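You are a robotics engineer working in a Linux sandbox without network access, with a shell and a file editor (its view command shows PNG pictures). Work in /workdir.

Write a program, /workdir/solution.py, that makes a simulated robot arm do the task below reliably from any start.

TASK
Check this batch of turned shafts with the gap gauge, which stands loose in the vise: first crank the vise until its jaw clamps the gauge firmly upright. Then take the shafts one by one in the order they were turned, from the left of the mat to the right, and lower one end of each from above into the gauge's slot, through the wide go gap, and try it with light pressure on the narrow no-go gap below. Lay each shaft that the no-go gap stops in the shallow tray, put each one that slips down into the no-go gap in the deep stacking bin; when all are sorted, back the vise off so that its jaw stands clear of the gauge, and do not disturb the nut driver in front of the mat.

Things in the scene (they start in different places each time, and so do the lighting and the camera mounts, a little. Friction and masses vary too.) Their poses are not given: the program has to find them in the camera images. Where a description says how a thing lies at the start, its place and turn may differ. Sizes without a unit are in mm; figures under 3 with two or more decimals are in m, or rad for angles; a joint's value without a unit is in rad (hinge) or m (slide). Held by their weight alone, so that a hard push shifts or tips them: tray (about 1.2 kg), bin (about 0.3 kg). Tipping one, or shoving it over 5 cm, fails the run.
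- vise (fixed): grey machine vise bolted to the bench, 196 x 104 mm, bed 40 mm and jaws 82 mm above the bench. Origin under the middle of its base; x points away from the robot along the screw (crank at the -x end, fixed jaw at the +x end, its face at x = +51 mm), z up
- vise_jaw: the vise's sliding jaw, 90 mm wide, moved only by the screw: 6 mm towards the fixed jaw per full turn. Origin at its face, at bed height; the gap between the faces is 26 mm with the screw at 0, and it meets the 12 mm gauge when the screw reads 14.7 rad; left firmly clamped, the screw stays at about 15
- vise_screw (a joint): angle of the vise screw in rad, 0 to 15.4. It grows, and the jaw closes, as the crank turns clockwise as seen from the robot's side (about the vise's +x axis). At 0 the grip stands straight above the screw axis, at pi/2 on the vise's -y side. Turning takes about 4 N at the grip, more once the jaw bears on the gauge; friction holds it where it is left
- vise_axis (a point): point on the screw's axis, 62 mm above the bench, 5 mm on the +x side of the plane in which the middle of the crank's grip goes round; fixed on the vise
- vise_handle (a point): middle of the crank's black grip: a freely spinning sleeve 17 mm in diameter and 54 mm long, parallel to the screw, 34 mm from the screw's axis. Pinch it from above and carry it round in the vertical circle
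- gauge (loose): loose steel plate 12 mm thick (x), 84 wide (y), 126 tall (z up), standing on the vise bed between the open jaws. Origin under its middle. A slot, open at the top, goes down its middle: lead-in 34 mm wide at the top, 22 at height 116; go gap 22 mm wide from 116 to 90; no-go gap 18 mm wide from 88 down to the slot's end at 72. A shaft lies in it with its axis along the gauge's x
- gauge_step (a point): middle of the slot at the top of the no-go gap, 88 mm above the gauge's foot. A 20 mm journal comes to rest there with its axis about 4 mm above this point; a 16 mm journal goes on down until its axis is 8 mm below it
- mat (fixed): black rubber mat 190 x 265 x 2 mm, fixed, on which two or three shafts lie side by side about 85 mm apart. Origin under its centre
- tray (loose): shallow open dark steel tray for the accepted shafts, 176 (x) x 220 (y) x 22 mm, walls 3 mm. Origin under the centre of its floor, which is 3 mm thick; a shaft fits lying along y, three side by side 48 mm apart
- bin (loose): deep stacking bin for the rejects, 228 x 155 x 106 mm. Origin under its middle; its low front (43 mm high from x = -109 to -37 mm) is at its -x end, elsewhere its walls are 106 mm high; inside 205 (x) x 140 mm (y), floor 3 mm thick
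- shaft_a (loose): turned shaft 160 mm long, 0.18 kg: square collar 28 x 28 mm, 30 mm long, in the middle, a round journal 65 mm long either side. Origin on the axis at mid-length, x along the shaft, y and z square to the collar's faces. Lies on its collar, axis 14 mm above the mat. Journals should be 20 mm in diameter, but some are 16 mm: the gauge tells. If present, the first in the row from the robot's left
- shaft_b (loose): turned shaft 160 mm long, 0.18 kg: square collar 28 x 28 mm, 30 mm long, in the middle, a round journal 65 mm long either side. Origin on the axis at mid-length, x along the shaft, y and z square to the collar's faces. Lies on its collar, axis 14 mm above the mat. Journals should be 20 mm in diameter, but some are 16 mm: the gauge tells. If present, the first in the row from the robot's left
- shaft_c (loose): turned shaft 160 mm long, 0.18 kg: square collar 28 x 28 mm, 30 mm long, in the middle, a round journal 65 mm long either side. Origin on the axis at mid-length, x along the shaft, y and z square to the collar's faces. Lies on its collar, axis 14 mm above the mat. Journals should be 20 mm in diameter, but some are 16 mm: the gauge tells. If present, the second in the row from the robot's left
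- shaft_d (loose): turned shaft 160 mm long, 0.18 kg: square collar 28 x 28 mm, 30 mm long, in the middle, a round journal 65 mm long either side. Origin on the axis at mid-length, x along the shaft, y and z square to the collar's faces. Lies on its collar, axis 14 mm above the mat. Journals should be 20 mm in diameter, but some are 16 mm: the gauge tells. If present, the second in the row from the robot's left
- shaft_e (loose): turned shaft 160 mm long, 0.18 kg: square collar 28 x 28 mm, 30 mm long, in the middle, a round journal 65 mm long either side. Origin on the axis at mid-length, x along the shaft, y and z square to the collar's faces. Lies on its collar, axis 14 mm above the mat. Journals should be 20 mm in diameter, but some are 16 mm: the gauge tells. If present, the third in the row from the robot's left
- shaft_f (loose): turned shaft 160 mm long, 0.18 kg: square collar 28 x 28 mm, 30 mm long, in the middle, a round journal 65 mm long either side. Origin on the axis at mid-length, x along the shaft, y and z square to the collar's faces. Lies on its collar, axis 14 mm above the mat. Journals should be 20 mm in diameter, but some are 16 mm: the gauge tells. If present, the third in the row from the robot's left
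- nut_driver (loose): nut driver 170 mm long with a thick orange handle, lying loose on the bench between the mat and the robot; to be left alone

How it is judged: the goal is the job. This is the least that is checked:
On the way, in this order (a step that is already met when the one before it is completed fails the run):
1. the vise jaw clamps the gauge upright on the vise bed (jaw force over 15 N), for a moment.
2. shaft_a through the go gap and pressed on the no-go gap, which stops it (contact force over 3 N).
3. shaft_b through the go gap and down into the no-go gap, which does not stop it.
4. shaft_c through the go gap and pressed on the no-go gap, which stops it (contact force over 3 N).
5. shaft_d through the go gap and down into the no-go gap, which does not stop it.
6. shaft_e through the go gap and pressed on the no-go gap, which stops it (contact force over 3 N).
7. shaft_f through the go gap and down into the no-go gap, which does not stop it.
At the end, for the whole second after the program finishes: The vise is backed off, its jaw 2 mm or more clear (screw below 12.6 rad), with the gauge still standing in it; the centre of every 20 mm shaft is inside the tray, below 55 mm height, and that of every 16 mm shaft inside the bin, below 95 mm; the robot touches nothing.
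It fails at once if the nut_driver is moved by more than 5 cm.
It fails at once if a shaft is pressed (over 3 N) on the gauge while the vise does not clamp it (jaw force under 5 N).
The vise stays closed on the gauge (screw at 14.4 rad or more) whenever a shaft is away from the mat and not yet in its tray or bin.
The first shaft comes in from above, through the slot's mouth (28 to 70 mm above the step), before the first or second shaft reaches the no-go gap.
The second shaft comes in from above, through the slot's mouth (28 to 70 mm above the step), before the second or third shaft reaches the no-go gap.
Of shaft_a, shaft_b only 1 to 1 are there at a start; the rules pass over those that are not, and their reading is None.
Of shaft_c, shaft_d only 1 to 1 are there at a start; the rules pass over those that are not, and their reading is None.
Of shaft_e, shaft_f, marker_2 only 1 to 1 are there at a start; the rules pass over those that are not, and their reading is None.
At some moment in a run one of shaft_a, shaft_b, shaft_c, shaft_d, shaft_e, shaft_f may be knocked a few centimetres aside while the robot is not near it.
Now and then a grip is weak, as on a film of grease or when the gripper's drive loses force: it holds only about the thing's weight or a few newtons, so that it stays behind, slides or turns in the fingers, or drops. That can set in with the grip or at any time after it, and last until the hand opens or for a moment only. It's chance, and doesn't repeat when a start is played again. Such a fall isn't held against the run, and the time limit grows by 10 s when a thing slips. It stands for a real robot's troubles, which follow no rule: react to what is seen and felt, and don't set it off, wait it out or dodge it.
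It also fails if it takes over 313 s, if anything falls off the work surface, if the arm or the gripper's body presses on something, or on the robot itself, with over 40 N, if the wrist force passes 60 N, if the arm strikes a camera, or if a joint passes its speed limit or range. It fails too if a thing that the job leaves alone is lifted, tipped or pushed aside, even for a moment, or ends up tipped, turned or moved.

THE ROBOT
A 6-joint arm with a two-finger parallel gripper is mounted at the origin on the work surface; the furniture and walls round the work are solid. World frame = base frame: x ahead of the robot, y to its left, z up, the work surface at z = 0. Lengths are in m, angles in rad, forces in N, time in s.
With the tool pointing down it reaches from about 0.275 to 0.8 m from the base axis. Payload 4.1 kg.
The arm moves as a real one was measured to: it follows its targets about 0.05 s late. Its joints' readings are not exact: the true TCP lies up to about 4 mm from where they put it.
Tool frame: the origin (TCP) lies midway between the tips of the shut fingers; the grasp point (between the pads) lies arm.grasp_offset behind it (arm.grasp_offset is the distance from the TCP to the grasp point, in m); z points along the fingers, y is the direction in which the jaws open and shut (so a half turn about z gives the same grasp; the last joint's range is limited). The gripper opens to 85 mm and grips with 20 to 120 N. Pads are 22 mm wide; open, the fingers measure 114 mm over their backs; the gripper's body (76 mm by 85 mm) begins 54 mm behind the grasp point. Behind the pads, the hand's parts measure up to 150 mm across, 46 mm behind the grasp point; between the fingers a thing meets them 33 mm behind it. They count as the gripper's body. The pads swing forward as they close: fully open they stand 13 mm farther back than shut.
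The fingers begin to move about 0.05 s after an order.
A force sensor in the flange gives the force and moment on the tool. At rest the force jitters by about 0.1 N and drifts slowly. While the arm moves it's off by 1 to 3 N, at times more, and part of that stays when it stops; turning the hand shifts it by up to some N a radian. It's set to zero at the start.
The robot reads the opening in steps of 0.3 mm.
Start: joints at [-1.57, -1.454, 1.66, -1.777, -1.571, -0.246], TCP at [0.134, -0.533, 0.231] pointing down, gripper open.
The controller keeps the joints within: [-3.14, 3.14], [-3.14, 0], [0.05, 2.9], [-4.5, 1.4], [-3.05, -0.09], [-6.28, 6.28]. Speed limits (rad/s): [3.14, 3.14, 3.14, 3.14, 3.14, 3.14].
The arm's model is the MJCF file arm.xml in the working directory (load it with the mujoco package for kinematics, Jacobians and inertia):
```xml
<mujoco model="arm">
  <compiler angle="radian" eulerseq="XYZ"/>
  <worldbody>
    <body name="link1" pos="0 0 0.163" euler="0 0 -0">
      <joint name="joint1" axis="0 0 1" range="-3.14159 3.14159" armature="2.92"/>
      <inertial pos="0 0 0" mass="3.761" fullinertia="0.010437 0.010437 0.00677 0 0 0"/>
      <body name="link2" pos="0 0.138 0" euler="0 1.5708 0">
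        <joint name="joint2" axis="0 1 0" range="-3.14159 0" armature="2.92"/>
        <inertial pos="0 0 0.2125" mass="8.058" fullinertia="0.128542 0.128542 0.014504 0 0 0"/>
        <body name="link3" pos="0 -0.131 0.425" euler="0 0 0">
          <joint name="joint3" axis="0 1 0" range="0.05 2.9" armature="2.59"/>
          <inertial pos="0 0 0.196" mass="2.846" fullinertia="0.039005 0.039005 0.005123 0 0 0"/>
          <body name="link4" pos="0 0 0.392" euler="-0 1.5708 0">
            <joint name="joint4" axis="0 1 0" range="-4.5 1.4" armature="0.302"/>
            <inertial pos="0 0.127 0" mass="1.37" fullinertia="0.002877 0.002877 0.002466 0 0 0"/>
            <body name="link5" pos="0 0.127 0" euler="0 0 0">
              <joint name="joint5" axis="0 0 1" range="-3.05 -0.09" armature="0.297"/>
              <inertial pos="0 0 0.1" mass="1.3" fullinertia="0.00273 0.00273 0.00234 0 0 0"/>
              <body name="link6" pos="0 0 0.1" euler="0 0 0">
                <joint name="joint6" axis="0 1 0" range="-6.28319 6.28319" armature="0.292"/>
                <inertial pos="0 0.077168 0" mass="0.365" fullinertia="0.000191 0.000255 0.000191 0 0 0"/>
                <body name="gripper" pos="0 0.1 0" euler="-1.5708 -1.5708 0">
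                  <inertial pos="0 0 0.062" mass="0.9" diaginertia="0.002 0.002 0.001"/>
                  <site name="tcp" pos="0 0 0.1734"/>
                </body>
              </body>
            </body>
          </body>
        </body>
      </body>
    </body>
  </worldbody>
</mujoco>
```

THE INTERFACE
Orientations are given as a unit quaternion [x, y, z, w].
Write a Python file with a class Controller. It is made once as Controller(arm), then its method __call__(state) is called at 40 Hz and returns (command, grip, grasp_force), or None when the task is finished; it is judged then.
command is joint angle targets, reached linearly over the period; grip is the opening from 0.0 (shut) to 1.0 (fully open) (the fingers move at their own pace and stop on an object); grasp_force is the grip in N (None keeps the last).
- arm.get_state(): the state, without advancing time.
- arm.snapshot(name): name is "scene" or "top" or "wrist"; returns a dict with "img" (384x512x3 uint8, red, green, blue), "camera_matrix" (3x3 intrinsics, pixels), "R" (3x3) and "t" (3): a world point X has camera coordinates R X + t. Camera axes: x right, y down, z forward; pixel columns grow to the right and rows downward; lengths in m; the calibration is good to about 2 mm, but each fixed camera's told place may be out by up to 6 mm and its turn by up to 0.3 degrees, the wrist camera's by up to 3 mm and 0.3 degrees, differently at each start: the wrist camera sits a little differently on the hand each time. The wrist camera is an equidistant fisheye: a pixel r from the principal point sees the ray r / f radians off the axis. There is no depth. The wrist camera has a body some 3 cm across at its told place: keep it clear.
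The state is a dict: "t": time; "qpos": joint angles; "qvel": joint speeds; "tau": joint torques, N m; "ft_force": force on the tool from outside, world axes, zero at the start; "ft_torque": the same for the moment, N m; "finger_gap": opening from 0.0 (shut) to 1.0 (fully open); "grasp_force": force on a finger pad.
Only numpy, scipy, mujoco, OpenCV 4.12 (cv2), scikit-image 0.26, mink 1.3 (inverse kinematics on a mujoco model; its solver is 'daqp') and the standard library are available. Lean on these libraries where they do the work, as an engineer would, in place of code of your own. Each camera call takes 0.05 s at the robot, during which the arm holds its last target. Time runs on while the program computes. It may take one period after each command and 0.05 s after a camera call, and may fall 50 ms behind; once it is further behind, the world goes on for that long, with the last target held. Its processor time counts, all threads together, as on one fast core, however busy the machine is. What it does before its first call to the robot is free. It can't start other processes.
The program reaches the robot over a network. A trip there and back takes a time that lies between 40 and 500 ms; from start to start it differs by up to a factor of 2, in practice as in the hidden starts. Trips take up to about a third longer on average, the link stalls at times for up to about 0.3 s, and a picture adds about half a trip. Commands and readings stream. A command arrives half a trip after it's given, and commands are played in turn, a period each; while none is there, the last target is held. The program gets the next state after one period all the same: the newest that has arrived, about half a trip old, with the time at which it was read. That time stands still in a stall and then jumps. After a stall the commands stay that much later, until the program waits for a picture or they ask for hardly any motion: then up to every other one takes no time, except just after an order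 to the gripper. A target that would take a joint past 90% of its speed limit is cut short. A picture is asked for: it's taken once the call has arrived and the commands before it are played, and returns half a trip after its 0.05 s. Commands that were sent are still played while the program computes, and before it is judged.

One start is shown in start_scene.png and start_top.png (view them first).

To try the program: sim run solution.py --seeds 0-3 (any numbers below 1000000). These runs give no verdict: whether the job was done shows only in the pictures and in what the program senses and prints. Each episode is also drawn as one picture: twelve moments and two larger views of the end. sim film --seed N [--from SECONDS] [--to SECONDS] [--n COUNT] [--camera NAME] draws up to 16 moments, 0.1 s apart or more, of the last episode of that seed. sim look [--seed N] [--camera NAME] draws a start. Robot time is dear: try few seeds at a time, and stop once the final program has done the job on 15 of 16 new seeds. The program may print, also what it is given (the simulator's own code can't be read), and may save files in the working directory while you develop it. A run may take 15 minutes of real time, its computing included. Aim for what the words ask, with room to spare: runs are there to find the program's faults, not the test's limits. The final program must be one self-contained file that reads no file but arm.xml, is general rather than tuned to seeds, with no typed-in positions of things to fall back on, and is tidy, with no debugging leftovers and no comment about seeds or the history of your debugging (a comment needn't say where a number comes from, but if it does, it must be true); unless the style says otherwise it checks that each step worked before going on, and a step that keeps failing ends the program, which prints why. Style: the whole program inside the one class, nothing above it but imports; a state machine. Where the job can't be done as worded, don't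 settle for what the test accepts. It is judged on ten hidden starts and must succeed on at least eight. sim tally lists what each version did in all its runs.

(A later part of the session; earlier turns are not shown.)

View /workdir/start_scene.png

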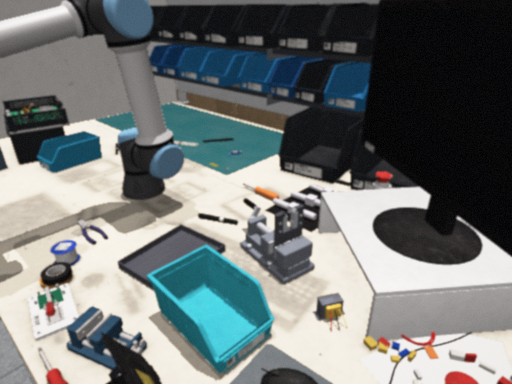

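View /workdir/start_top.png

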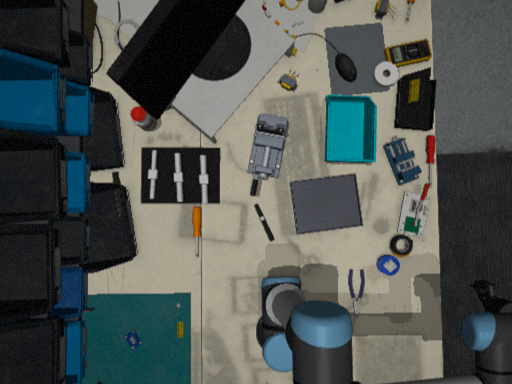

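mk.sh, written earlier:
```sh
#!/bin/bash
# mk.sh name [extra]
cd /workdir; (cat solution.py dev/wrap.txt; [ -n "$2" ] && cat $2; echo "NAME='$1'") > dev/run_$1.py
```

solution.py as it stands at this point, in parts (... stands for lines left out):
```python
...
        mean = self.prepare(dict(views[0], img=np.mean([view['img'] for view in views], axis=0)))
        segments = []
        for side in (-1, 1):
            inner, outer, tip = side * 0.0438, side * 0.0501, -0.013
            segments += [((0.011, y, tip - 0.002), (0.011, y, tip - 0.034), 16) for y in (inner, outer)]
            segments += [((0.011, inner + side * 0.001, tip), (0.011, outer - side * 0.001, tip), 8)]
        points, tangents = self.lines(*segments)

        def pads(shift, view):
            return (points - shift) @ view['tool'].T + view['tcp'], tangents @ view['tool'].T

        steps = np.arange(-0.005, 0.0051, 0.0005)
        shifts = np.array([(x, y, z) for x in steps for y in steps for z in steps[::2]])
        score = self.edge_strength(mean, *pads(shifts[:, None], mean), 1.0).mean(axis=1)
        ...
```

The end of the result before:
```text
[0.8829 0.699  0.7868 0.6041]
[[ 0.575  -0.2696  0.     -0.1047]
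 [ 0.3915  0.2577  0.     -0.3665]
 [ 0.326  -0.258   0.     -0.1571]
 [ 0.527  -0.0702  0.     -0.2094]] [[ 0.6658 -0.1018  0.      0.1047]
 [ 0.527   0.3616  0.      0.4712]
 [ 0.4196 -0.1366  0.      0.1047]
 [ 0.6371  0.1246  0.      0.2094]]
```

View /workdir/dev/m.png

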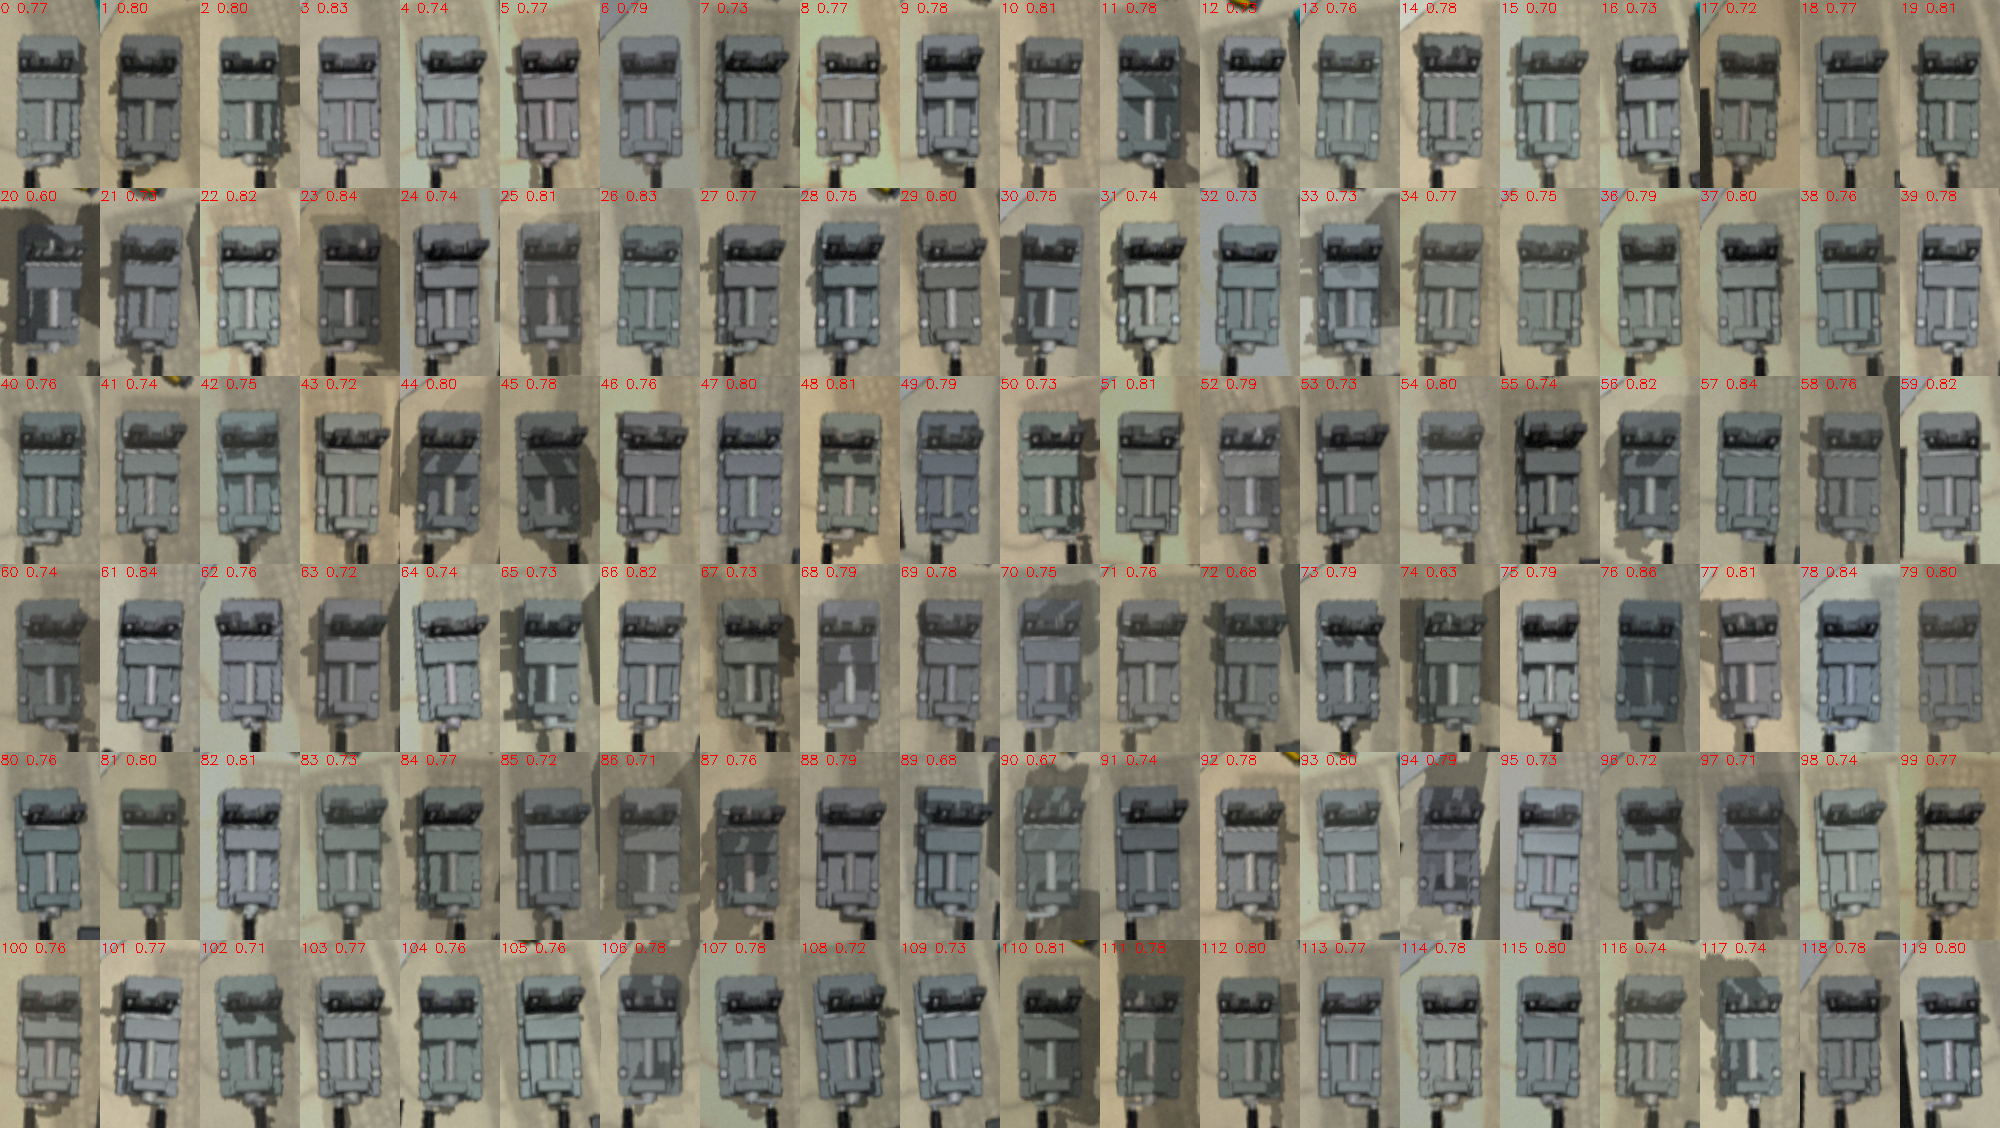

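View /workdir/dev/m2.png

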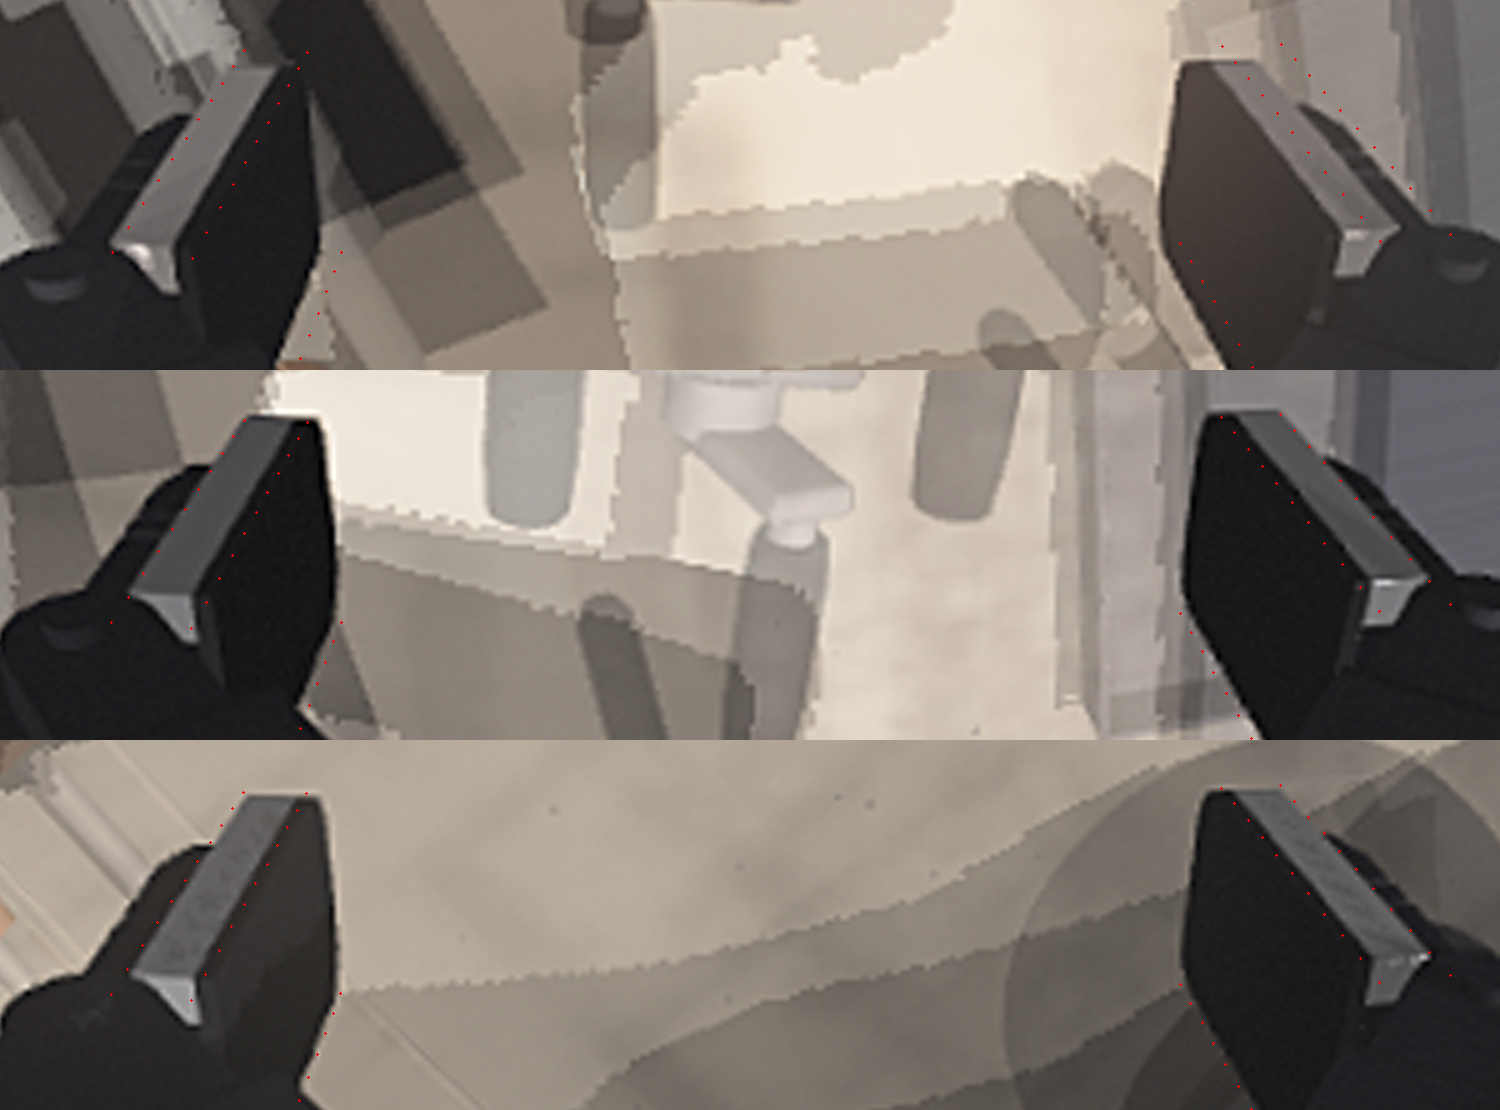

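```bash
cd /workdir; python - <<'E'
s=open('solution.py').read()
s=s.replace("side * 0.0438, side * 0.0501, -0.013","side * 0.0448, side * 0.0501, -0.0175")
s=s.replace("""(0.011, y, tip - 0.034), 16) for y in (inner, outer)]
""","""(0.011, y, tip - 0.031), 16) for y in (inner, outer)]
            segments += [((0.008, side * 0.0425, tip), (-0.009, side * 0.0425, tip), 10),
                         ((-0.011, side * 0.0425, tip - 0.002), (-0.011, side * 0.0425, tip - 0.014), 8)]
""")
s=s.replace("steps = np.arange(-0.005, 0.0051, 0.0005)","steps = np.arange(-0.0045, 0.0046, 0.0005)")
s+='''
    def vise_views(self):
        views = []
        for point in ((-0.04, 0.0, 0.22), (-0.12, -0.045, 0.2), (-0.12, 0.035, 0.2)):
            views.append((yield from self.look_from(self.at(self.vise, *point), self.down(self.vise[3]))))
        return views

    def crank(self, angle, target):
        """Pinches the grip at this screw angle and carries it round to target, or until it binds."""
        axes, way = self.turn(self.vise[3]), np.sign(target - angle)

        def circle(a):
            return self.at(self.vise, self.CRANK_X - 0.002, *self.crank_point(a)) - 0.015 * self.UP

        self.grip = 0.04 / self.STROKE
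        yield from self.move(circle(angle) * (1, 1, 0) + 0.135 * self.UP, self.down(self.vise[3]))
        yield from self.move(circle(angle) + 0.03 * self.UP)
        yield from self.tare()
        blocked = yield from self.feel(circle(angle), 0.03, 8)
        push = 0.0
        if not blocked:
            yield from self.tare()
            yield from self.fingers(0, 60)
            give, rate = np.zeros(3), 0.0
            for _ in range(int((abs(target - angle) / 0.4 + 10) / self.DT)):
                lag = (self.tcp - give - circle(angle)) @ axes @ (0, -np.cos(angle), -np.sin(angle))
                reached = angle + lag / self.CRANK_R
                tangent = axes @ (0, -np.cos(reached), -np.sin(reached))
                push = -self.force() @ tangent
                strain = self.force() + push * tangent
                if (way * (target - reached) < 0.01 or abs(push) > (32 if reached > 14.4 else 20)
                        or np.linalg.norm(strain) > 20 or not 0.012 < self.gap() < 0.02):
                    break
                if self.fresh:
                    give += 6e-6 * np.clip(strain, -10, 10)
                wanted = 0.15 if way > 0 and angle > 14.4 else 0.9
                rate += np.clip(wanted - rate, -0.04, 0.04)
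                if way * (angle - reached) < 0.3 * rate + 0.07:
                    angle += way * rate * self.DT
                self.aim(circle(angle) + give)
                yield
            self.note('crank', reached, push, strain, give, self.gap())
            yield from self.wait(0.2)
            self.aim(self.tcp)
        yield from self.fingers(0.04)
        yield from self.move(self.goal * (1, 1, 0) + 0.14 * self.UP)
        self.grip = 1.0
        return push

    def gauge_edges(self, params, eye):
        """Top of the clamped gauge, given its sideways place and height in the vise."""
        y, z = params[0], self.GAUGE_TOP + params[1]
        segments = []
        for s in (-1, 1):
            segments += [((0.0405, y + s * 0.0418, z), (0.0495, y + s * 0.0418, z), 10)]
            segments += [((x, y + s * 0.024, z), (x, y + s * 0.04, z), 6) for x in (0.039, 0.051)]
        return self.lines(*segments)

    def find_gauge(self, view, around, slack):
        edges = self.on_vise(self.gauge_edges)
        places = np.arange(around - slack, around + slack, 0.0004)
        score = [self.edge_strength(view, *edges((y, 0), view), 1.0).mean() for y in places]
        (y, z), share = self.fit([view], edges, (places[np.argmax(score)], 0), (0.002, 0.001), (2, 2))
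        self.note('gauge', y, z, share)
        return y, share

    def find_flat(self, view, steel, centre, half_size):
        """Shafts lying level round centre, as (score, x, y, yaw), best first."""
        cell, found = 0.002, []
        for yaw in np.arange(-np.pi / 2, np.pi / 2, 0.05):
            plan, points = self.plan(view, steel, centre, yaw, (half_size, half_size), cell)
            parts = []
            for x0, x1 in ((-0.076, -0.02), (0.02, 0.076)):
                inside = self.box(plan, cell, x0, x1, -0.007, 0.007)
                parts += [inside - self.box(plan, cell, x0, x1, y, y + 0.006) for y in (-0.018, 0.012)]
            collar = self.box(plan, cell, -0.014, 0.014, -0.014, 0.014)
            ends = [self.box(plan, cell, x, x + 0.008, -0.007, 0.007) for x in (-0.09, 0.082)]
            score = (np.mean(parts, axis=0) + np.min(parts, axis=0) + collar - np.mean(ends, axis=0) / 2) / 3
            peaks = (score == cv2.dilate(score, np.ones((9, 9)))) & (score > 0.3)
            found += [(s, *p[:2], yaw) for s, p in zip(score[peaks], points[peaks])]
        kept = []
        for item in sorted(found, reverse=True):
            if all(np.hypot(item[1] - k[1], item[2] - k[2]) > 0.025 for k in kept):
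                kept.append(item)
        return kept
'''
open('solution.py','w').write(s)
E
cat > dev/e3.txt <<'E'
    def watch(self,tag):
        self.tag=tag; self.grip=1.0
        for p in ((-0.04,0,0.23),(-0.1,-0.1,0.22),(-0.1,0.1,0.22),(-0.2,0.0,0.22)):
            yield from self.look_from(self.at(self.vise,*p),self.down(self.vise[3]))
        self.tag=''
    def run(self):
        top=yield from self.look('top')
        self.bin,self.mat,self.tray,self.vise=self.find_layout(top)
        yield from self.move(np.array([0.42,-0.3,0.25]),self.down(-0.6))
        views=yield from self.vise_views()
        self.calibrate(views)
        self.vise,share=self.fit_pose(views,self.vise_edges,self.vise,0.02,0.15); self.note('vise',self.vise,share)
        yield from self.crank(self.find_screw(views),15.03)
        views=yield from self.vise_views(); self.find_screw(views)
        gy,_=self.find_gauge(views[0],0,.015)
        yield from self.watch('ref')
        for k in range(3):
            v=yield from self.look_from(self.at(self.mat,-0.04,0,0.19),self.down(self.mat[3]))
            m=np.median(self.plan(v,v['log'],self.mat[:3],self.mat[3],(.09,.12),.003)[0])
            F=self.find_flat(v,np.clip((v['log']-m)/.6,0,1),self.mat[:3]+[0,0,.016],.22); self.note(np.array(F))
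            F=[f for f in F if f[0]>.6]
            if not F: break
            f=max(F,key=lambda f:f[2])
            sh,share=self.fit([v],self.shaft_edges,(f[1],f[2],.016,f[3],0,.009),(.003,.003,.001,.03,1e-4,.001)); self.note('shaft',sh,share)
            v2=yield from self.look_from(self.at(sh,-0.03,0,0.085),self.down(sh[3]))
            sh,share=self.fit([v,v2],self.shaft_edges,sh,(.003,.003,.003,.03,1e-4,.001)); self.note('shaft',sh,share)
            self.grip=.05/self.STROKE
            yield from self.move(self.at(sh,0,0,0.02),self.down(sh[3])); yield from self.tare()
            b=yield from self.feel(self.at(sh,0,0,-0.008),.03,8)
            yield from self.fingers(0,100); self.note(b,self.gap(),self.force())
            self.tag='held'; yield from self.look()
            yield from self.move(self.goal*(1,1,0)+self.UP*.185); yield from self.look()
            over=self.at(self.vise,-.005,gy,.185)
            if k==2:
                yield from self.move(self.goal*.45+over*.55); self.grip=1; yield from self.wait(1); yield from self.watch('drop2'); break
            v=yield from self.look_from(over,self.down(self.vise[3])); self.find_gauge(v,gy,.003)
            yield from self.move(self.at(self.vise,-.005,gy,.165)); yield from self.tare(); self.tag='in%d'%k
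            b=yield from self.feel(self.at(self.vise,-.005,gy,.13),.02,6)
            if not b: b=yield from self.feel(self.at(self.vise,-.005,gy,.106),.005,6)
            yield from self.wait(.3); self.note('pressed',b,self.tcp[2]+.008-self.vise[2],self.force()); self.tag='pressed'
            yield from self.look()
            if k==1:
                self.grip=.05/self.STROKE; yield from self.wait(1); yield from self.move(self.goal+self.UP*.08); yield from self.watch('drop1'); continue
            yield from self.move(over)
            if sh[5]>.009:
                yield from self.look_from(self.at(self.tray,.05,0,.185),self.down(self.tray[3]-np.pi/2)); p=self.at(self.tray,.05,0,0.004)
            else:
                yield from self.look_from(self.at(self.bin,0,0,.185),self.down(self.bin[3])); p=self.at(self.bin,0,0,0.03)
            yield from self.move(p+self.UP*.02); yield from self.tare(); self.tag='place'
            b=yield from self.feel(p,.012,5); self.note('placed',b,self.tcp,self.force())
            yield from self.look(); yield from self.look('scene')
            yield from self.fingers(.038); yield from self.move(self.goal*(1,1,0)+self.UP*.2); self.grip=1; yield from self.wait(.4); yield from self.look()
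        yield from self.look_from(self.at(self.tray,-0.03,0,0.19),self.down(self.tray[3]))
        yield from self.look_from(self.at(self.bin,-0.03,0,0.22),self.down(self.bin[3]))
E
dev/mk.sh e3 dev/e3.txt; sim run dev/run_e3.py --seeds 20; sim run dev/run_e3.py --seeds 8
```

```text
seed 20: stopped at 47.57 s: the arm or the gripper's body pressed on something with over 40 N (gripper body/arm wrist3 on rack_c9) (47.57 s, 3.18 s of it while the program computed)
  peaks (forces smoothed over 0.04 s; joint_speed as a share of its limit): {'wrist_N': 56.1, 'joint_speed': 0.33}
  printed:
       0.2 [0] layout (np.float32(1.0120457), array([ 0.6716, -0.2223,  0.    , -0.0524]))
       0.2 [0] layout (np.float32(0.99467295), array([0.521, 0.309, 0.   , 0.   ]))
       0.2 [0] layout (np.float32(0.73362625), array([ 0.438 , -0.2496,  0.    ,  0.0524]))
       0.2 [0] layout (np.float32(0.58857286), array([ 0.6309, -0.0243,  0.    ,  0.2094]))
       7.2 [3] camera [ 0.0004 -0.0002  0.0001] 0.819 0.9411
       7.2 [3] vise [ 0.6336 -0.0235  0.0023  0.2093] 0.698
       7.2 [3] screw 4.2814 4.9336 1.0 0.9111
      33.8 [3] crank 15.0203 29.4825 [-0.2003 -0.1827 -0.1669] [-0.0024  0.0009  0.0022] 0.0148
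      38.5 [6] screw 14.9723 15.8799 1.0 0.9
      38.5 [6] gauge -0.0014 0.0 0.7045
      45.4 [11] [[ 0.9423  0.5295  0.2368 -0.0208]
     [ 0.8937  0.5178  0.3154 -0.1208]
     [ 0.867   0.5151  0.3956 -0.0708]
     [ 0.7369  0.6469  0.5351  0.1292]
     [ 0.5146  0.4106  0.4379 -0.7208]
     [ 0.4862  0.3024  0.3391  1.2792]
     [ 0.4854  0.4783  0.0454  0.5292]
     [ 0.4812  0.3121  0.2455 -1.2208]
     [ 0.4685  0.3855  0.4959  0.1792]
     [ 0.4684  0.3975  0.0722 -1.1708]
     [ 0.4583  0.4381  0.0777 -0.9208]
     [ 0.4407  0.4102  0.2196  0.3792]
     [ 0.4376  0.3195  0.2206 -1.0208]
     [ 0.4357  0.5048  0.033  -0.7208]
     [ 0.4338  0.725   0.1366  0.1792]
     [ 0.4329  0.5105  0.5759  0.7292]
     [ 0.4314  0.7762  0.3388  1.1292]
     [ 0.4295  0.4327  0.1048 -0.0208]
     [ 0.4269  0.77    0.4175 -0.5208]
     [ 0.4251  0.5135  0.0658  0.4292]
     [ 0.4237  0.3761  0.2159  0.6292]
     [ 0.4224  0.7053  0.5045 -0.0708]
     [ 0.4213  0.7911  0.3008 -0.9208]
     [ 0.4194  0.3037  0.3139 -1.3708]
     [ 0.4178  0.755   0.3894  1.3292]
     [ 0.4167  0.7926  0.3606 -0.7208]
     [ 0.4167  0.7861  0.3874 -0.6208]
     [ 0.4167  0.7681  0.3661 -0.7208]
     [ 0.4167  0.5471  0.0602  0.6792]
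     [ 0.4163  0.3171  0.3877  1.1292]
     [ 0.4156  0.363   0.0822 -1.2708]
     [ 0.4155  0.3872  0.0992 -1.0708]
     [ 0.4151  0.53    0.0408  0.7292]
     [ 0.4146  0.6885  0.1277  1.3292]
     [ 0.4146  0.3686  0.3849 -0.5208]
     [ 0.4146  0.6643  0.4807 -0.9208]
     [ 0.4122  0.7744  0.2732  0.8792]
     [ 0.4107  0.7364  0.4342  1.5292]
     [ 0.4073  0.6925  0.541   0.1292]
     [ 0.4062  0.6392  0.0821 -0.0708]
     [ 0.4059  0.6058  0.0748 -0.2208]
     [ 0.4015  0.3889  0.0351 -1.2208]
     [ 0.399   0.7511  0.4623 -0.3208]
     [ 0.3977  0.6914  0.4743 -1.3208]
     [ 0.3961  0.4204  0.3981  0.0292]
     [ 0.396   0.5496  0.4903 -1.3708]
     [ 0.3946  0.7251  0.4604 -0.3208]
     [ 0.3934  0.4782  0.0724 -0.7208]
     [ 0.3924  0.3896  0.3622 -0.6708]
     [ 0.3923  0.5249  0.4952  1.1292]
     [ 0.3919  0.528   0.4605  1.3792]
     [ 0.3914  0.6356  0.4966 -0.4208]
     [ 0.3904  0.4505  0.4549 -1.1208]
     [ 0.3875  0.6521  0.1041  1.0292]
     [ 0.3874  0.6318  0.4091  0.3792]
     [ 0.3868  0.7346  0.4845 -0.2208]
     [ 0.3866  0.4239  0.1502  0.5292]
     [ 0.3852  0.4121  0.3303 -1.1708]
     [ 0.3825  0.4213  0.1857  0.9792]
     [ 0.3824  0.5001  0.4577 -1.4708]
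     [ 0.3821  0.7429  0.1604 -1.4708]
     [ 0.3811  0.666   0.4554 -0.7708]
     [ 0.3799  0.6766  0.0977 -0.0208]
     [ 0.3775  0.6362  0.2231 -0.2708]
     [ 0.3762  0.4159  0.5042  0.2292]
     [ 0.3741  0.3707  0.0573 -1.2708]
     [ 0.3732  0.2855  0.3664  0.8792]
     [ 0.3633  0.4618  0.1719 -1.5208]
     [ 0.3629  0.4676  0.4775 -0.4708]
     [ 0.3613  0.5972  0.1677  1.5292]
     [ 0.361   0.3301  0.345   0.8792]
     [ 0.3597  0.5854  0.4605  1.5292]
     [ 0.3594  0.3592  0.2603 -0.0708]
     [ 0.3592  0.4248  0.4662 -1.4708]
     [ 0.3588  0.5822  0.0658 -0.2708]
     [ 0.3579  0.7546  0.1847  0.4792]
     [ 0.3571  0.6349  0.4356  0.7792]
     [ 0.3566  0.6368  0.1823 -0.9708]
     [ 0.3561  0.2879  0.1892  1.3792]
     [ 0.3558  0.3837  0.2435  0.8792]
     [ 0.355   0.6621  0.1311  0.3292]
     [ 0.3546  0.3804  0.3132  0.2292]
     [ 0.3539  0.2909  0.1557 -0.3208]
     [ 0.3538  0.6972  0.4408 -1.1208]
     [ 0.3521  0.5459  0.1712 -1.4208]
     [ 0.3515  0.3743  0.3377 -0.6208]
     [ 0.3507  0.355   0.3105 -0.0208]
     [ 0.3506  0.5117  0.173   1.4292]
     [ 0.3497  0.7467  0.3297 -1.0708]
     [ 0.3496  0.4214  0.2495 -0.2708]
     [ 0.3495  0.3313  0.198  -1.2708]
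     [ 0.348   0.829   0.3225  0.8292]
     [ 0.348   0.7675  0.2098  0.5792]
     [ 0.3476  0.6582  0.2738  0.0792]
     [ 0.3476  0.4804  0.6118 -0.6708]
     [ 0.3473  0.6086  0.1077  0.5292]
     [ 0.3466  0.7358  0.5103 -0.0708]
     [ 0.3457  0.6339  0.122   0.4792]
     [ 0.3452  0.6298  0.4632  1.4292]
     [ 0.3451  0.7689  0.2454 -1.2708]
     [ 0.3451  0.6335  0.1553 -0.4708]
     [ 0.3449  0.6108  0.4843  0.5292]
     [ 0.3449  0.6569  0.3258  0.3292]
     [ 0.3443  0.5581  0.1284 -0.8708]
     [ 0.3443  0.4905  0.1336  0.8292]
     [ 0.3441  0.4639  0.1303  0.8792]
     [ 0.344   0.73    0.3764  1.5292]
     [ 0.3439  0.6835  0.3054  0.5792]
     [ 0.3439  0.3369  0.2418 -0.7208]
     [ 0.3439  0.5692  0.0916 -0.1208]
     [ 0.3438  0.5858  0.1346 -0.7708]
     [ 0.3437  0.7211  0.5436  0.0792]
     [ 0.3437  0.5146  0.1258 -0.9208]
     [ 0.3407  0.4993  0.0888 -0.2708]
     [ 0.3397  0.8032  0.4332 -0.3708]
     [ 0.3396  0.6941  0.2766  0.0792]
     [ 0.3391  0.5311  0.0851  0.2792]
     [ 0.339   0.5578  0.4585  1.3292]
     [ 0.3389  0.6651  0.4078  0.8792]
     [ 0.3384  0.718   0.4092 -1.4708]
     [ 0.3382  0.3418  0.3931  0.0792]
     [ 0.3375  0.3984  0.1401  1.0292]
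     [ 0.337   0.6726  0.3463  0.7792]
     [ 0.3366  0.5126  0.0092  0.7292]
     [ 0.3363  0.7597  0.1139 -1.4708]
     [ 0.3348  0.5388  0.1118 -1.4708]
     [ 0.3345  0.675   0.3768  0.7292]
     [ 0.3334  0.3957  0.4614  0.3792]
     [ 0.3333  0.8282  0.2827 -0.8708]
     [ 0.3333  0.8261  0.3532  0.9292]
     [ 0.3333  0.8202  0.3834  1.0292]
     [ 0.3333  0.8088  0.4071 -0.4708]
     [ 0.3333  0.807   0.3346 -0.7208]
     [ 0.3333  0.7906  0.4557  1.2792]
     [ 0.3333  0.774   0.1353  0.1792]
     [ 0.3333  0.7684  0.4437  1.3292]
     [ 0.3333  0.7443  0.3557 -0.9208]
     [ 0.3333  0.4883  0.0024  0.6792]
     [ 0.3333  0.4817  0.1067 -0.2208]
     [ 0.3333  0.4708  0.0204  0.5792]
     [ 0.3333  0.4613  0.0912  0.0292]
     [ 0.3333  0.4463  0.0128  0.5292]
     [ 0.3333  0.3453  0.0556  0.1792]
     [ 0.3322  0.7446  0.2794  1.1792]
     [ 0.3292  0.6898  0.4026  0.3292]
     [ 0.3284  0.2916  0.2279 -0.7708]
     [ 0.3278  0.5794  0.4877 -1.4708]
     [ 0.3245  0.8035  0.269   0.7292]
     [ 0.3236  0.4642  0.4036 -0.2708]
     [ 0.3225  0.6746  0.1543 -0.7708]
     [ 0.3211  0.501   0.503  -1.5708]
     [ 0.319   0.64    0.2557  0.4292]
     [ 0.3177  0.6554  0.3    -0.1708]
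     [ 0.3168  0.6333  0.3172  0.1792]
     [ 0.3151  0.577   0.2352  0.0792]
     [ 0.315   0.7125  0.0765  1.4792]
     [ 0.3126  0.6528  0.3625  0.3292]
     [ 0.3117  0.4869  0.1654 -1.3708]
     [ 0.3115  0.7746  0.4819  1.3792]
     [ 0.3063  0.6759  0.5059  0.0792]
     [ 0.3054  0.3611  0.3608 -0.9208]
     [ 0.3033  0.6973  0.1648  1.1792]
     [ 0.3004  0.6572  0.237   0.0292]]
      45.4 [11] shaft [ 0.6443  0.5343  0.0167  0.1726 -0.      0.0083] 0.6905
seed 20 drawn, picture: /workdir/pics/film_5_20.png
1 run
seed 8: stopped at 62.79 s: the force at the wrist passed 60 N (62.79 s, 4.44 s of it while the program computed)
  peaks (forces smoothed over 0.04 s; joint_speed as a share of its limit): {'wrist_N': 60.14, 'joint_speed': 0.33}
  printed:
       0.2 [0] layout (np.float32(1.2905354), array([ 0.644, -0.135,  0.   ,  0.   ]))
       0.2 [0] layout (np.float32(0.99743676), array([0.459 , 0.3151, 0.    , 0.2618]))
       0.2 [0] layout (np.float32(0.98544884), array([ 0.392, -0.168,  0.   ,  0.   ]))
       0.2 [0] layout (np.float32(0.74519205), array([ 0.5675,  0.0683,  0.    , -0.1047]))
       7.5 [3] camera [ 0.0013  0.0012 -0.0009] 0.7672 0.9118
       7.5 [3] vise [ 0.5683  0.069   0.002  -0.1103] 0.8416
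       7.5 [3] screw 3.8646 3.8116 1.0 0.7889
      27.1 [3] crank 15.0055 32.6944 [-2.4212  0.3669  0.1161] [-0.0019  0.0013  0.0014] 0.0151
      31.7 [6] screw 14.9434 15.1803 0.9762 0.8444
      31.7 [6] gauge -0.006 -0.0001 0.8409
      37.9 [11] [[ 0.9081  0.4553  0.3222  0.4792]
     [ 0.9007  0.4801  0.295   0.5292]
     [ 0.8813  0.4455  0.4085  0.2292]
     [ 0.5991  0.472   0.0425  0.7292]
     [ 0.5368  0.5324  0.0813 -0.1708]
     [ 0.5316  0.5604  0.067  -0.2708]
     [ 0.5123  0.5692  0.1104 -0.1208]
     [ 0.491   0.4313  0.0614 -0.6708]
     [ 0.4887  0.2383  0.2953  1.4792]
     [ 0.4809  0.4034  0.0974  0.0292]
     [ 0.4791  0.2701  0.2053 -0.9708]
     [ 0.4608  0.6012  0.1085 -0.1208]
     [ 0.4605  0.6563  0.1522  0.3292]
     [ 0.4573  0.3144  0.4012 -0.1208]
     [ 0.4556  0.6503  0.4883 -0.2708]
     [ 0.4552  0.4476  0.0959 -0.1708]
     [ 0.4517  0.3568  0.0648 -1.0208]
     [ 0.4516  0.2828  0.1824 -0.7708]
     [ 0.4446  0.7181  0.3098  0.9792]
     [ 0.4254  0.292   0.3491 -0.2708]
     [ 0.4222  0.665   0.4671 -1.5708]
     [ 0.4185  0.7201  0.341   1.0792]
     [ 0.4167  0.2437  0.2689 -1.1208]
     [ 0.4167  0.7306  0.3667 -0.7208]
     [ 0.4167  0.7241  0.3936 -0.6208]
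     [ 0.4167  0.715   0.4197 -0.5208]
     [ 0.4167  0.7067  0.3752  1.1792]
     [ 0.4167  0.7033  0.4447 -0.4208]
     [ 0.4167  0.6995  0.3996  1.2792]
     [ 0.4167  0.6898  0.4232  1.3792]
     [ 0.4167  0.6779  0.4457  1.4792]
     [ 0.416   0.5438  0.4435  0.5292]
     [ 0.4142  0.5835  0.1504  0.5792]
     [ 0.4121  0.3385  0.1905  0.9292]
     [ 0.411   0.6167  0.1638  0.8792]
     [ 0.4108  0.2416  0.339   1.3792]
     [ 0.4051  0.6407  0.4524 -1.3208]
     [ 0.404   0.4029  0.4005  0.1792]
     [ 0.4031  0.516   0.5947 -1.0708]
     [ 0.4024  0.6833  0.1036  0.0292]
     [ 0.402   0.5474  0.0183  1.0792]
     [ 0.4016  0.5139  0.5015  0.7792]
     [ 0.4013  0.709   0.2556  0.7792]
     [ 0.3993  0.5838  0.4798 -0.5708]
     [ 0.3967  0.3253  0.4458 -0.1708]
     [ 0.3967  0.3216  0.3612  0.0292]
     [ 0.3954  0.6298  0.1245  0.1792]
     [ 0.3954  0.4942  0.0307  0.8292]
     [ 0.3949  0.6161  0.4607 -1.0208]
     [ 0.3945  0.6951  0.1767  0.3792]
     [ 0.3944  0.592   0.3337  0.0792]
     [ 0.3903  0.6371  0.1819  0.7292]
     [ 0.3901  0.3999  0.1302  0.7792]
     [ 0.3892  0.3716  0.1885  0.4792]
     [ 0.3878  0.5479  0.4709  0.9292]
     [ 0.3873  0.3003  0.4351 -0.1208]
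     [ 0.3866  0.3554  0.434  -1.0708]
     [ 0.3862  0.4248  0.0073  0.6792]
     [ 0.384   0.3653  0.2348  1.1792]
     [ 0.3834  0.7332  0.2795  0.7792]
     [ 0.3811  0.404   0.4562  1.1292]
     [ 0.3809  0.4775  0.1163 -0.8708]
     [ 0.3797  0.4361  0.4636 -1.4708]
     [ 0.3757  0.6819  0.5077 -0.1208]
     [ 0.374   0.3416  0.3229 -0.6208]
     [ 0.3738  0.5203  0.5613  0.3792]
     [ 0.3724  0.3237  0.1702  0.2792]
     [ 0.3719  0.5553  0.1581 -0.4208]
     [ 0.3717  0.499   0.4711 -1.5708]
     [ 0.3716  0.6927  0.1359  0.1792]
     [ 0.3711  0.6051  0.3109 -0.3208]
     [ 0.3709  0.4018  0.0568 -0.8208]
     [ 0.3703  0.2159  0.3228  1.0792]
     [ 0.3659  0.4599  0.1502 -1.3208]
     [ 0.3644  0.2965  0.158  -1.0708]
     [ 0.3627  0.6779  0.326  -1.4208]
     [ 0.3625  0.2625  0.3019  1.1292]
     [ 0.3616  0.274   0.1097 -0.0708]
     [ 0.3606  0.7454  0.305   0.8292]
     [ 0.3591  0.375   0.4608  1.5292]
     [ 0.3587  0.6311  0.2465  0.2292]
     [ 0.3579  0.531   0.1407 -0.6208]
     [ 0.3578  0.4429  0.1272 -0.1708]
     [ 0.3557  0.5883  0.3716  0.7292]
     [ 0.354   0.4601  0.4767  0.6292]
     [ 0.3526  0.5682  0.4371  0.2292]
     [ 0.3513  0.3239  0.2852  0.0292]
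     [ 0.3511  0.4214  0.1571  0.4292]
     [ 0.3507  0.391   0.1716 -1.4708]
     [ 0.3499  0.2972  0.2045 -0.4708]
     [ 0.3497  0.6102  0.1916 -0.1708]
     [ 0.349   0.2833  0.4535  1.1292]
     [ 0.3485  0.5311  0.1155 -0.0708]
     [ 0.348   0.5197  0.1664 -1.2708]
     [ 0.3469  0.46    0.0153  0.7792]
     [ 0.3464  0.6121  0.226  -0.9708]
     [ 0.3462  0.4731  0.1724  1.5292]
     [ 0.3459  0.6082  0.4969 -1.0708]
     [ 0.3443  0.7007  0.2014 -1.3208]
     [ 0.3433  0.6256  0.2747 -0.5708]
     [ 0.3431  0.4972  0.1511 -1.2708]
     [ 0.343   0.3816  0.1129  1.2792]
     [ 0.3429  0.5587  0.4096  0.9792]
     [ 0.3422  0.5845  0.19   -0.0708]
     [ 0.3421  0.5892  0.4228  0.9792]
     [ 0.3414  0.3122  0.2504 -0.1208]
     [ 0.341   0.6143  0.3573  0.8292]
     [ 0.3409  0.5442  0.1885 -1.0708]
     [ 0.3403  0.2923  0.315   0.5292]
     [ 0.3396  0.2659  0.1627 -0.4208]
     [ 0.3392  0.6269  0.3284  0.7292]
     [ 0.3388  0.5893  0.3974  1.0792]
     [ 0.3386  0.636   0.3    -0.2208]
     [ 0.3382  0.6136  0.3829 -0.2208]
     [ 0.3367  0.5662  0.3573  0.7292]
     [ 0.3357  0.3563  0.2815  0.2792]
     [ 0.3353  0.7583  0.3348  0.8792]
     [ 0.335   0.6636  0.3467 -1.3208]
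     [ 0.335   0.7237  0.1598 -1.3208]
     [ 0.3349  0.694   0.349  -1.0208]
     [ 0.3347  0.6504  0.2636  0.4792]
     [ 0.3342  0.2986  0.2899  0.3292]
     [ 0.3341  0.6123  0.4097  0.0292]
     [ 0.334   0.3341  0.2316  1.0292]
     [ 0.3334  0.2584  0.2293 -1.1208]
     [ 0.3333  0.7642  0.3593  0.9292]
     [ 0.3333  0.7582  0.3896  1.0292]
     [ 0.3333  0.7493  0.4191  1.1292]
     [ 0.3333  0.7375  0.4475  1.2292]
     [ 0.3333  0.7229  0.4747  1.3292]
     [ 0.3333  0.7053  0.4982  1.4292]
     [ 0.3333  0.6977  0.473   1.4292]
     [ 0.3333  0.6821  0.3808 -0.8208]
     [ 0.3333  0.677   0.5351 -1.5708]
     [ 0.3333  0.6729  0.4041 -0.7208]
     [ 0.3333  0.6607  0.4265 -1.4208]
     [ 0.3333  0.6589  0.3714 -1.1708]
     [ 0.3333  0.6574  0.5133 -1.5208]
     [ 0.3333  0.6491  0.3952 -1.2208]
     [ 0.3333  0.7662  0.2888 -0.8708]
     [ 0.3331  0.5951  0.2451  0.0292]
     [ 0.3315  0.755   0.2663 -0.9208]
     [ 0.33    0.6746  0.2815  1.3792]
     [ 0.3289  0.4875  0.419   0.2792]
     [ 0.3263  0.5124  0.0524 -0.4208]
     [ 0.326   0.6012  0.282   0.1792]
     [ 0.3171  0.3871  0.0153 -1.0208]
     [ 0.3168  0.7108  0.2261 -1.2208]
     [ 0.3143  0.545   0.498   0.5792]
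     [ 0.3121  0.5054  0.6185  0.6292]
     [ 0.3113  0.5649  0.3846  1.1292]
     [ 0.3096  0.6813  0.255   0.9792]
     [ 0.3076  0.4899  0.3404  0.3792]
     [ 0.3035  0.5705  0.5013 -0.2208]
     [ 0.302   0.3143  0.3347 -0.1208]
     [ 0.3011  0.3378  0.4141 -0.2208]
     [ 0.3009  0.3368  0.3876 -1.2208]
     [ 0.3003  0.3516  0.4736 -0.5208]]
      37.9 [11] shaft [0.4467 0.4069 0.0198 0.2033 0.     0.01  ] 0.98
      40.2 [12] shaft [ 0.4468  0.4073  0.0187  0.2014 -0.      0.0101] 0.95
      42.7 [12] False 0.0257 [-1.8143 -1.2325  5.3056]
      46.1 [15] gauge -0.006 0.0007 0.7955
      49.5 [15] pressed True 0.1361 [0.7886 0.5858 2.8466]
      54.0 [17] placed True [ 0.4421 -0.1681  0.0158] [-2.8861  1.65   15.292 ]
      58.7 [21] [[ 0.8988  0.4553  0.3222  0.4792]
     [ 0.895   0.4801  0.295   0.5292]
     [ 0.6061  0.472   0.0425  0.7292]
     [ 0.5311  0.5324  0.0813 -0.1708]
     [ 0.5294  0.5604  0.067  -0.2708]
     [ 0.5089  0.4352  0.0645  0.4292]
     [ 0.5055  0.5692  0.1104 -0.1208]
     [ 0.4889  0.2383  0.2953  1.4792]
     [ 0.4797  0.4034  0.0974  0.0292]
     [ 0.4787  0.269   0.2069 -0.9708]
     [ 0.4604  0.6563  0.1522  0.3292]
     [ 0.4602  0.3568  0.0648 -1.0208]
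     [ 0.4583  0.6012  0.1085 -0.1208]
     [ 0.4533  0.6503  0.4883 -0.2708]
     [ 0.4533  0.4476  0.0959 -0.1708]
     [ 0.4519  0.2828  0.1824 -0.7708]
     [ 0.4429  0.7181  0.3098  0.9792]
     [ 0.4253  0.292   0.3491 -0.2708]
     [ 0.4228  0.665   0.4671 -1.5708]
     [ 0.418   0.7201  0.341   1.0792]
     [ 0.4167  0.2419  0.268  -1.1208]
     [ 0.4167  0.7306  0.3667 -0.7208]
     [ 0.4167  0.7241  0.3936 -0.6208]
     [ 0.4167  0.715   0.4197 -0.5208]
     [ 0.4167  0.7067  0.3752  1.1792]
     [ 0.4167  0.7033  0.4447 -0.4208]
     [ 0.4167  0.6995  0.3996  1.2792]
     [ 0.4167  0.6898  0.4232  1.3792]
     [ 0.4167  0.6779  0.4457  1.4792]
     [ 0.4129  0.536   0.4821  1.5292]
     [ 0.4115  0.3385  0.1905  0.9292]
     [ 0.4105  0.2416  0.339   1.3792]
     [ 0.41    0.5835  0.1504  0.5792]
     [ 0.4092  0.6167  0.1638  0.8792]
     [ 0.4043  0.709   0.2556  0.7792]
     [ 0.4042  0.6407  0.4524 -1.3208]
     [ 0.4028  0.6951  0.1767  0.3792]
     [ 0.4022  0.516   0.5947 -1.0708]
     [ 0.4     0.5474  0.0183  1.0792]
     [ 0.3999  0.5139  0.5015  0.7792]
     [ 0.3993  0.6833  0.1036  0.0292]
     [ 0.3987  0.5838  0.4798 -0.5708]
     [ 0.3979  0.5036  0.0411  0.8292]
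     [ 0.3962  0.6161  0.4607 -1.0208]
     [ 0.3962  0.3216  0.3612  0.0292]
     [ 0.3953  0.6298  0.1245  0.1792]
     [ 0.395   0.7137  0.2809  0.8792]
     [ 0.3947  0.3253  0.4458 -0.1708]
     [ 0.3918  0.592   0.3337  0.0792]
     [ 0.3893  0.3716  0.1885  0.4792]
     [ 0.3884  0.6371  0.1819  0.7292]
     [ 0.388   0.3999  0.1302  0.7792]
     [ 0.3863  0.3003  0.4351 -0.1208]
     [ 0.3842  0.3653  0.2348  1.1792]
     [ 0.3818  0.3168  0.413  -0.9208]
     [ 0.3787  0.4775  0.1163 -0.8708]
     [ 0.3748  0.5203  0.5613  0.3792]
     [ 0.374   0.6819  0.5077 -0.1208]
     [ 0.374   0.3416  0.3229 -0.6208]
     [ 0.3721  0.3237  0.1702  0.2792]
     [ 0.371   0.6927  0.1359  0.1792]
     [ 0.3703  0.2159  0.3228  1.0792]
     [ 0.3699  0.4871  0.484   0.6292]
     [ 0.3696  0.6051  0.3109 -0.3208]
     [ 0.3688  0.5553  0.1581 -0.4208]
     [ 0.3654  0.4599  0.1502 -1.3208]
     [ 0.3644  0.2965  0.158  -1.0708]
     [ 0.3626  0.2625  0.3019  1.1292]
     [ 0.3626  0.274   0.1097 -0.0708]
     [ 0.3611  0.6779  0.326  -1.4208]
     [ 0.359   0.7454  0.305   0.8292]
     [ 0.3586  0.3954  0.0523 -0.8708]
     [ 0.3563  0.531   0.1407 -0.6208]
     [ 0.3561  0.3554  0.434  -1.0708]
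     [ 0.356   0.6253  0.2451  0.2292]
     [ 0.3559  0.4369  0.4556 -1.4708]
     [ 0.3557  0.4429  0.1272 -0.1708]
     [ 0.354   0.7007  0.2014 -1.3208]
     [ 0.3532  0.5883  0.3716  0.7292]
     [ 0.3515  0.4601  0.4767  0.6292]
     [ 0.3514  0.4196  0.1563  0.4292]
     [ 0.3511  0.3239  0.2852  0.0292]
     [ 0.3502  0.2833  0.4535  1.1292]
     [ 0.3499  0.2972  0.2045 -0.4708]
     [ 0.3495  0.391   0.1716 -1.4708]
     [ 0.3483  0.5197  0.1664 -1.2708]
     [ 0.3476  0.6082  0.4969 -1.0708]
     [ 0.3472  0.46    0.0153  0.7792]
     [ 0.3467  0.6294  0.2705 -0.5208]
     [ 0.3466  0.6102  0.1916 -0.1708]
     [ 0.3452  0.5331  0.1154 -0.0708]
     [ 0.3449  0.5631  0.4586  1.2292]
     [ 0.3443  0.4972  0.1511 -1.2708]
     [ 0.3442  0.4893  0.0154 -0.6708]
     [ 0.343   0.7237  0.1598 -1.3208]
     [ 0.3425  0.4731  0.1724  1.5292]
     [ 0.3415  0.3122  0.2504 -0.1208]
     [ 0.3414  0.6145  0.2198 -0.9208]
     [ 0.3409  0.5587  0.4096  0.9792]
     [ 0.3405  0.5892  0.4228  0.9792]
     [ 0.3404  0.296   0.323  -0.1708]
     [ 0.3396  0.5845  0.19   -0.0708]
     [ 0.3392  0.2659  0.1627 -0.4208]
     [ 0.3386  0.6143  0.3573  0.8292]
     [ 0.3386  0.5442  0.1885 -1.0708]
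     [ 0.3383  0.6544  0.2505  0.2792]
     [ 0.3382  0.3802  0.4415 -1.2708]
     [ 0.3373  0.3345  0.3934 -0.1708]
     [ 0.3372  0.6079  0.4045  0.6792]
     [ 0.3371  0.636   0.3    -0.2208]
     [ 0.336   0.298   0.2921  0.4292]
     [ 0.3358  0.411   0.4636 -1.2708]
     [ 0.3354  0.3568  0.2802  0.3292]
     [ 0.3348  0.7583  0.3348  0.8792]
     [ 0.3347  0.665   0.3492 -1.3208]
     [ 0.3345  0.6941  0.3469  1.2792]
     [ 0.3344  0.3242  0.2266  0.2792]
     [ 0.3342  0.55    0.4335  1.5292]
     [ 0.3335  0.5662  0.3573  0.7292]
     [ 0.3333  0.7642  0.3593  0.9292]
     [ 0.3333  0.7582  0.3896  1.0292]
     [ 0.3333  0.7493  0.4191  1.1292]
     [ 0.3333  0.7375  0.4475  1.2292]
     [ 0.3333  0.7229  0.4747  1.3292]
     [ 0.3333  0.7053  0.4982  1.4292]
     [ 0.3333  0.6977  0.473   1.4292]
     [ 0.3333  0.6821  0.3808 -0.8208]
     [ 0.3333  0.677   0.5351 -1.5708]
     [ 0.3333  0.6729  0.4041 -0.7208]
     [ 0.3333  0.6607  0.4265 -1.4208]
     [ 0.3333  0.6581  0.3733 -1.1708]
     [ 0.3333  0.6574  0.5133 -1.5208]
     [ 0.3333  0.6485  0.3981 -1.0708]
     [ 0.3333  0.7662  0.2888 -0.8708]
     [ 0.3325  0.6305  0.3366  0.4792]
     [ 0.332   0.7391  0.2741 -0.9708]
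     [ 0.3317  0.6197  0.3824  0.1292]
     [ 0.3313  0.4248  0.0073  0.6792]
     [ 0.3313  0.6746  0.2815  1.3792]
     [ 0.3311  0.6071  0.1371 -1.2208]
     [ 0.331   0.5916  0.4551  0.2792]
     [ 0.3301  0.3797  0.1099  1.2292]
     [ 0.3293  0.5951  0.2451  0.0292]
     [ 0.3262  0.7108  0.2261 -1.2208]
     [ 0.3252  0.6005  0.2859  0.1792]
     [ 0.3212  0.3373  0.2513  0.6292]
     [ 0.3207  0.5103  0.0686  0.7292]
     [ 0.3171  0.5125  0.4724  1.2792]
     [ 0.3135  0.3855  0.4681 -0.3208]
     [ 0.3123  0.6813  0.255   0.9792]
     [ 0.3118  0.5054  0.6185  0.6292]
     [ 0.3091  0.2504  0.1901 -0.5708]
     [ 0.309   0.5409  0.5174 -0.7208]
     [ 0.3081  0.5649  0.3846  1.1292]
     [ 0.3059  0.4899  0.3404  0.3792]
     [ 0.305   0.5705  0.5013 -0.2208]
     [ 0.305   0.3516  0.4736 -0.5208]
     [ 0.3016  0.4679  0.0795  0.4292]]
      58.7 [21] shaft [0.4532 0.3214 0.0198 0.4774 0.     0.0101] 0.99
      60.9 [22] shaft [0.4527 0.3216 0.0192 0.4777 0.     0.0101] 0.98
seed 8 drawn, picture: /workdir/pics/film_6_8.png
1 run
```

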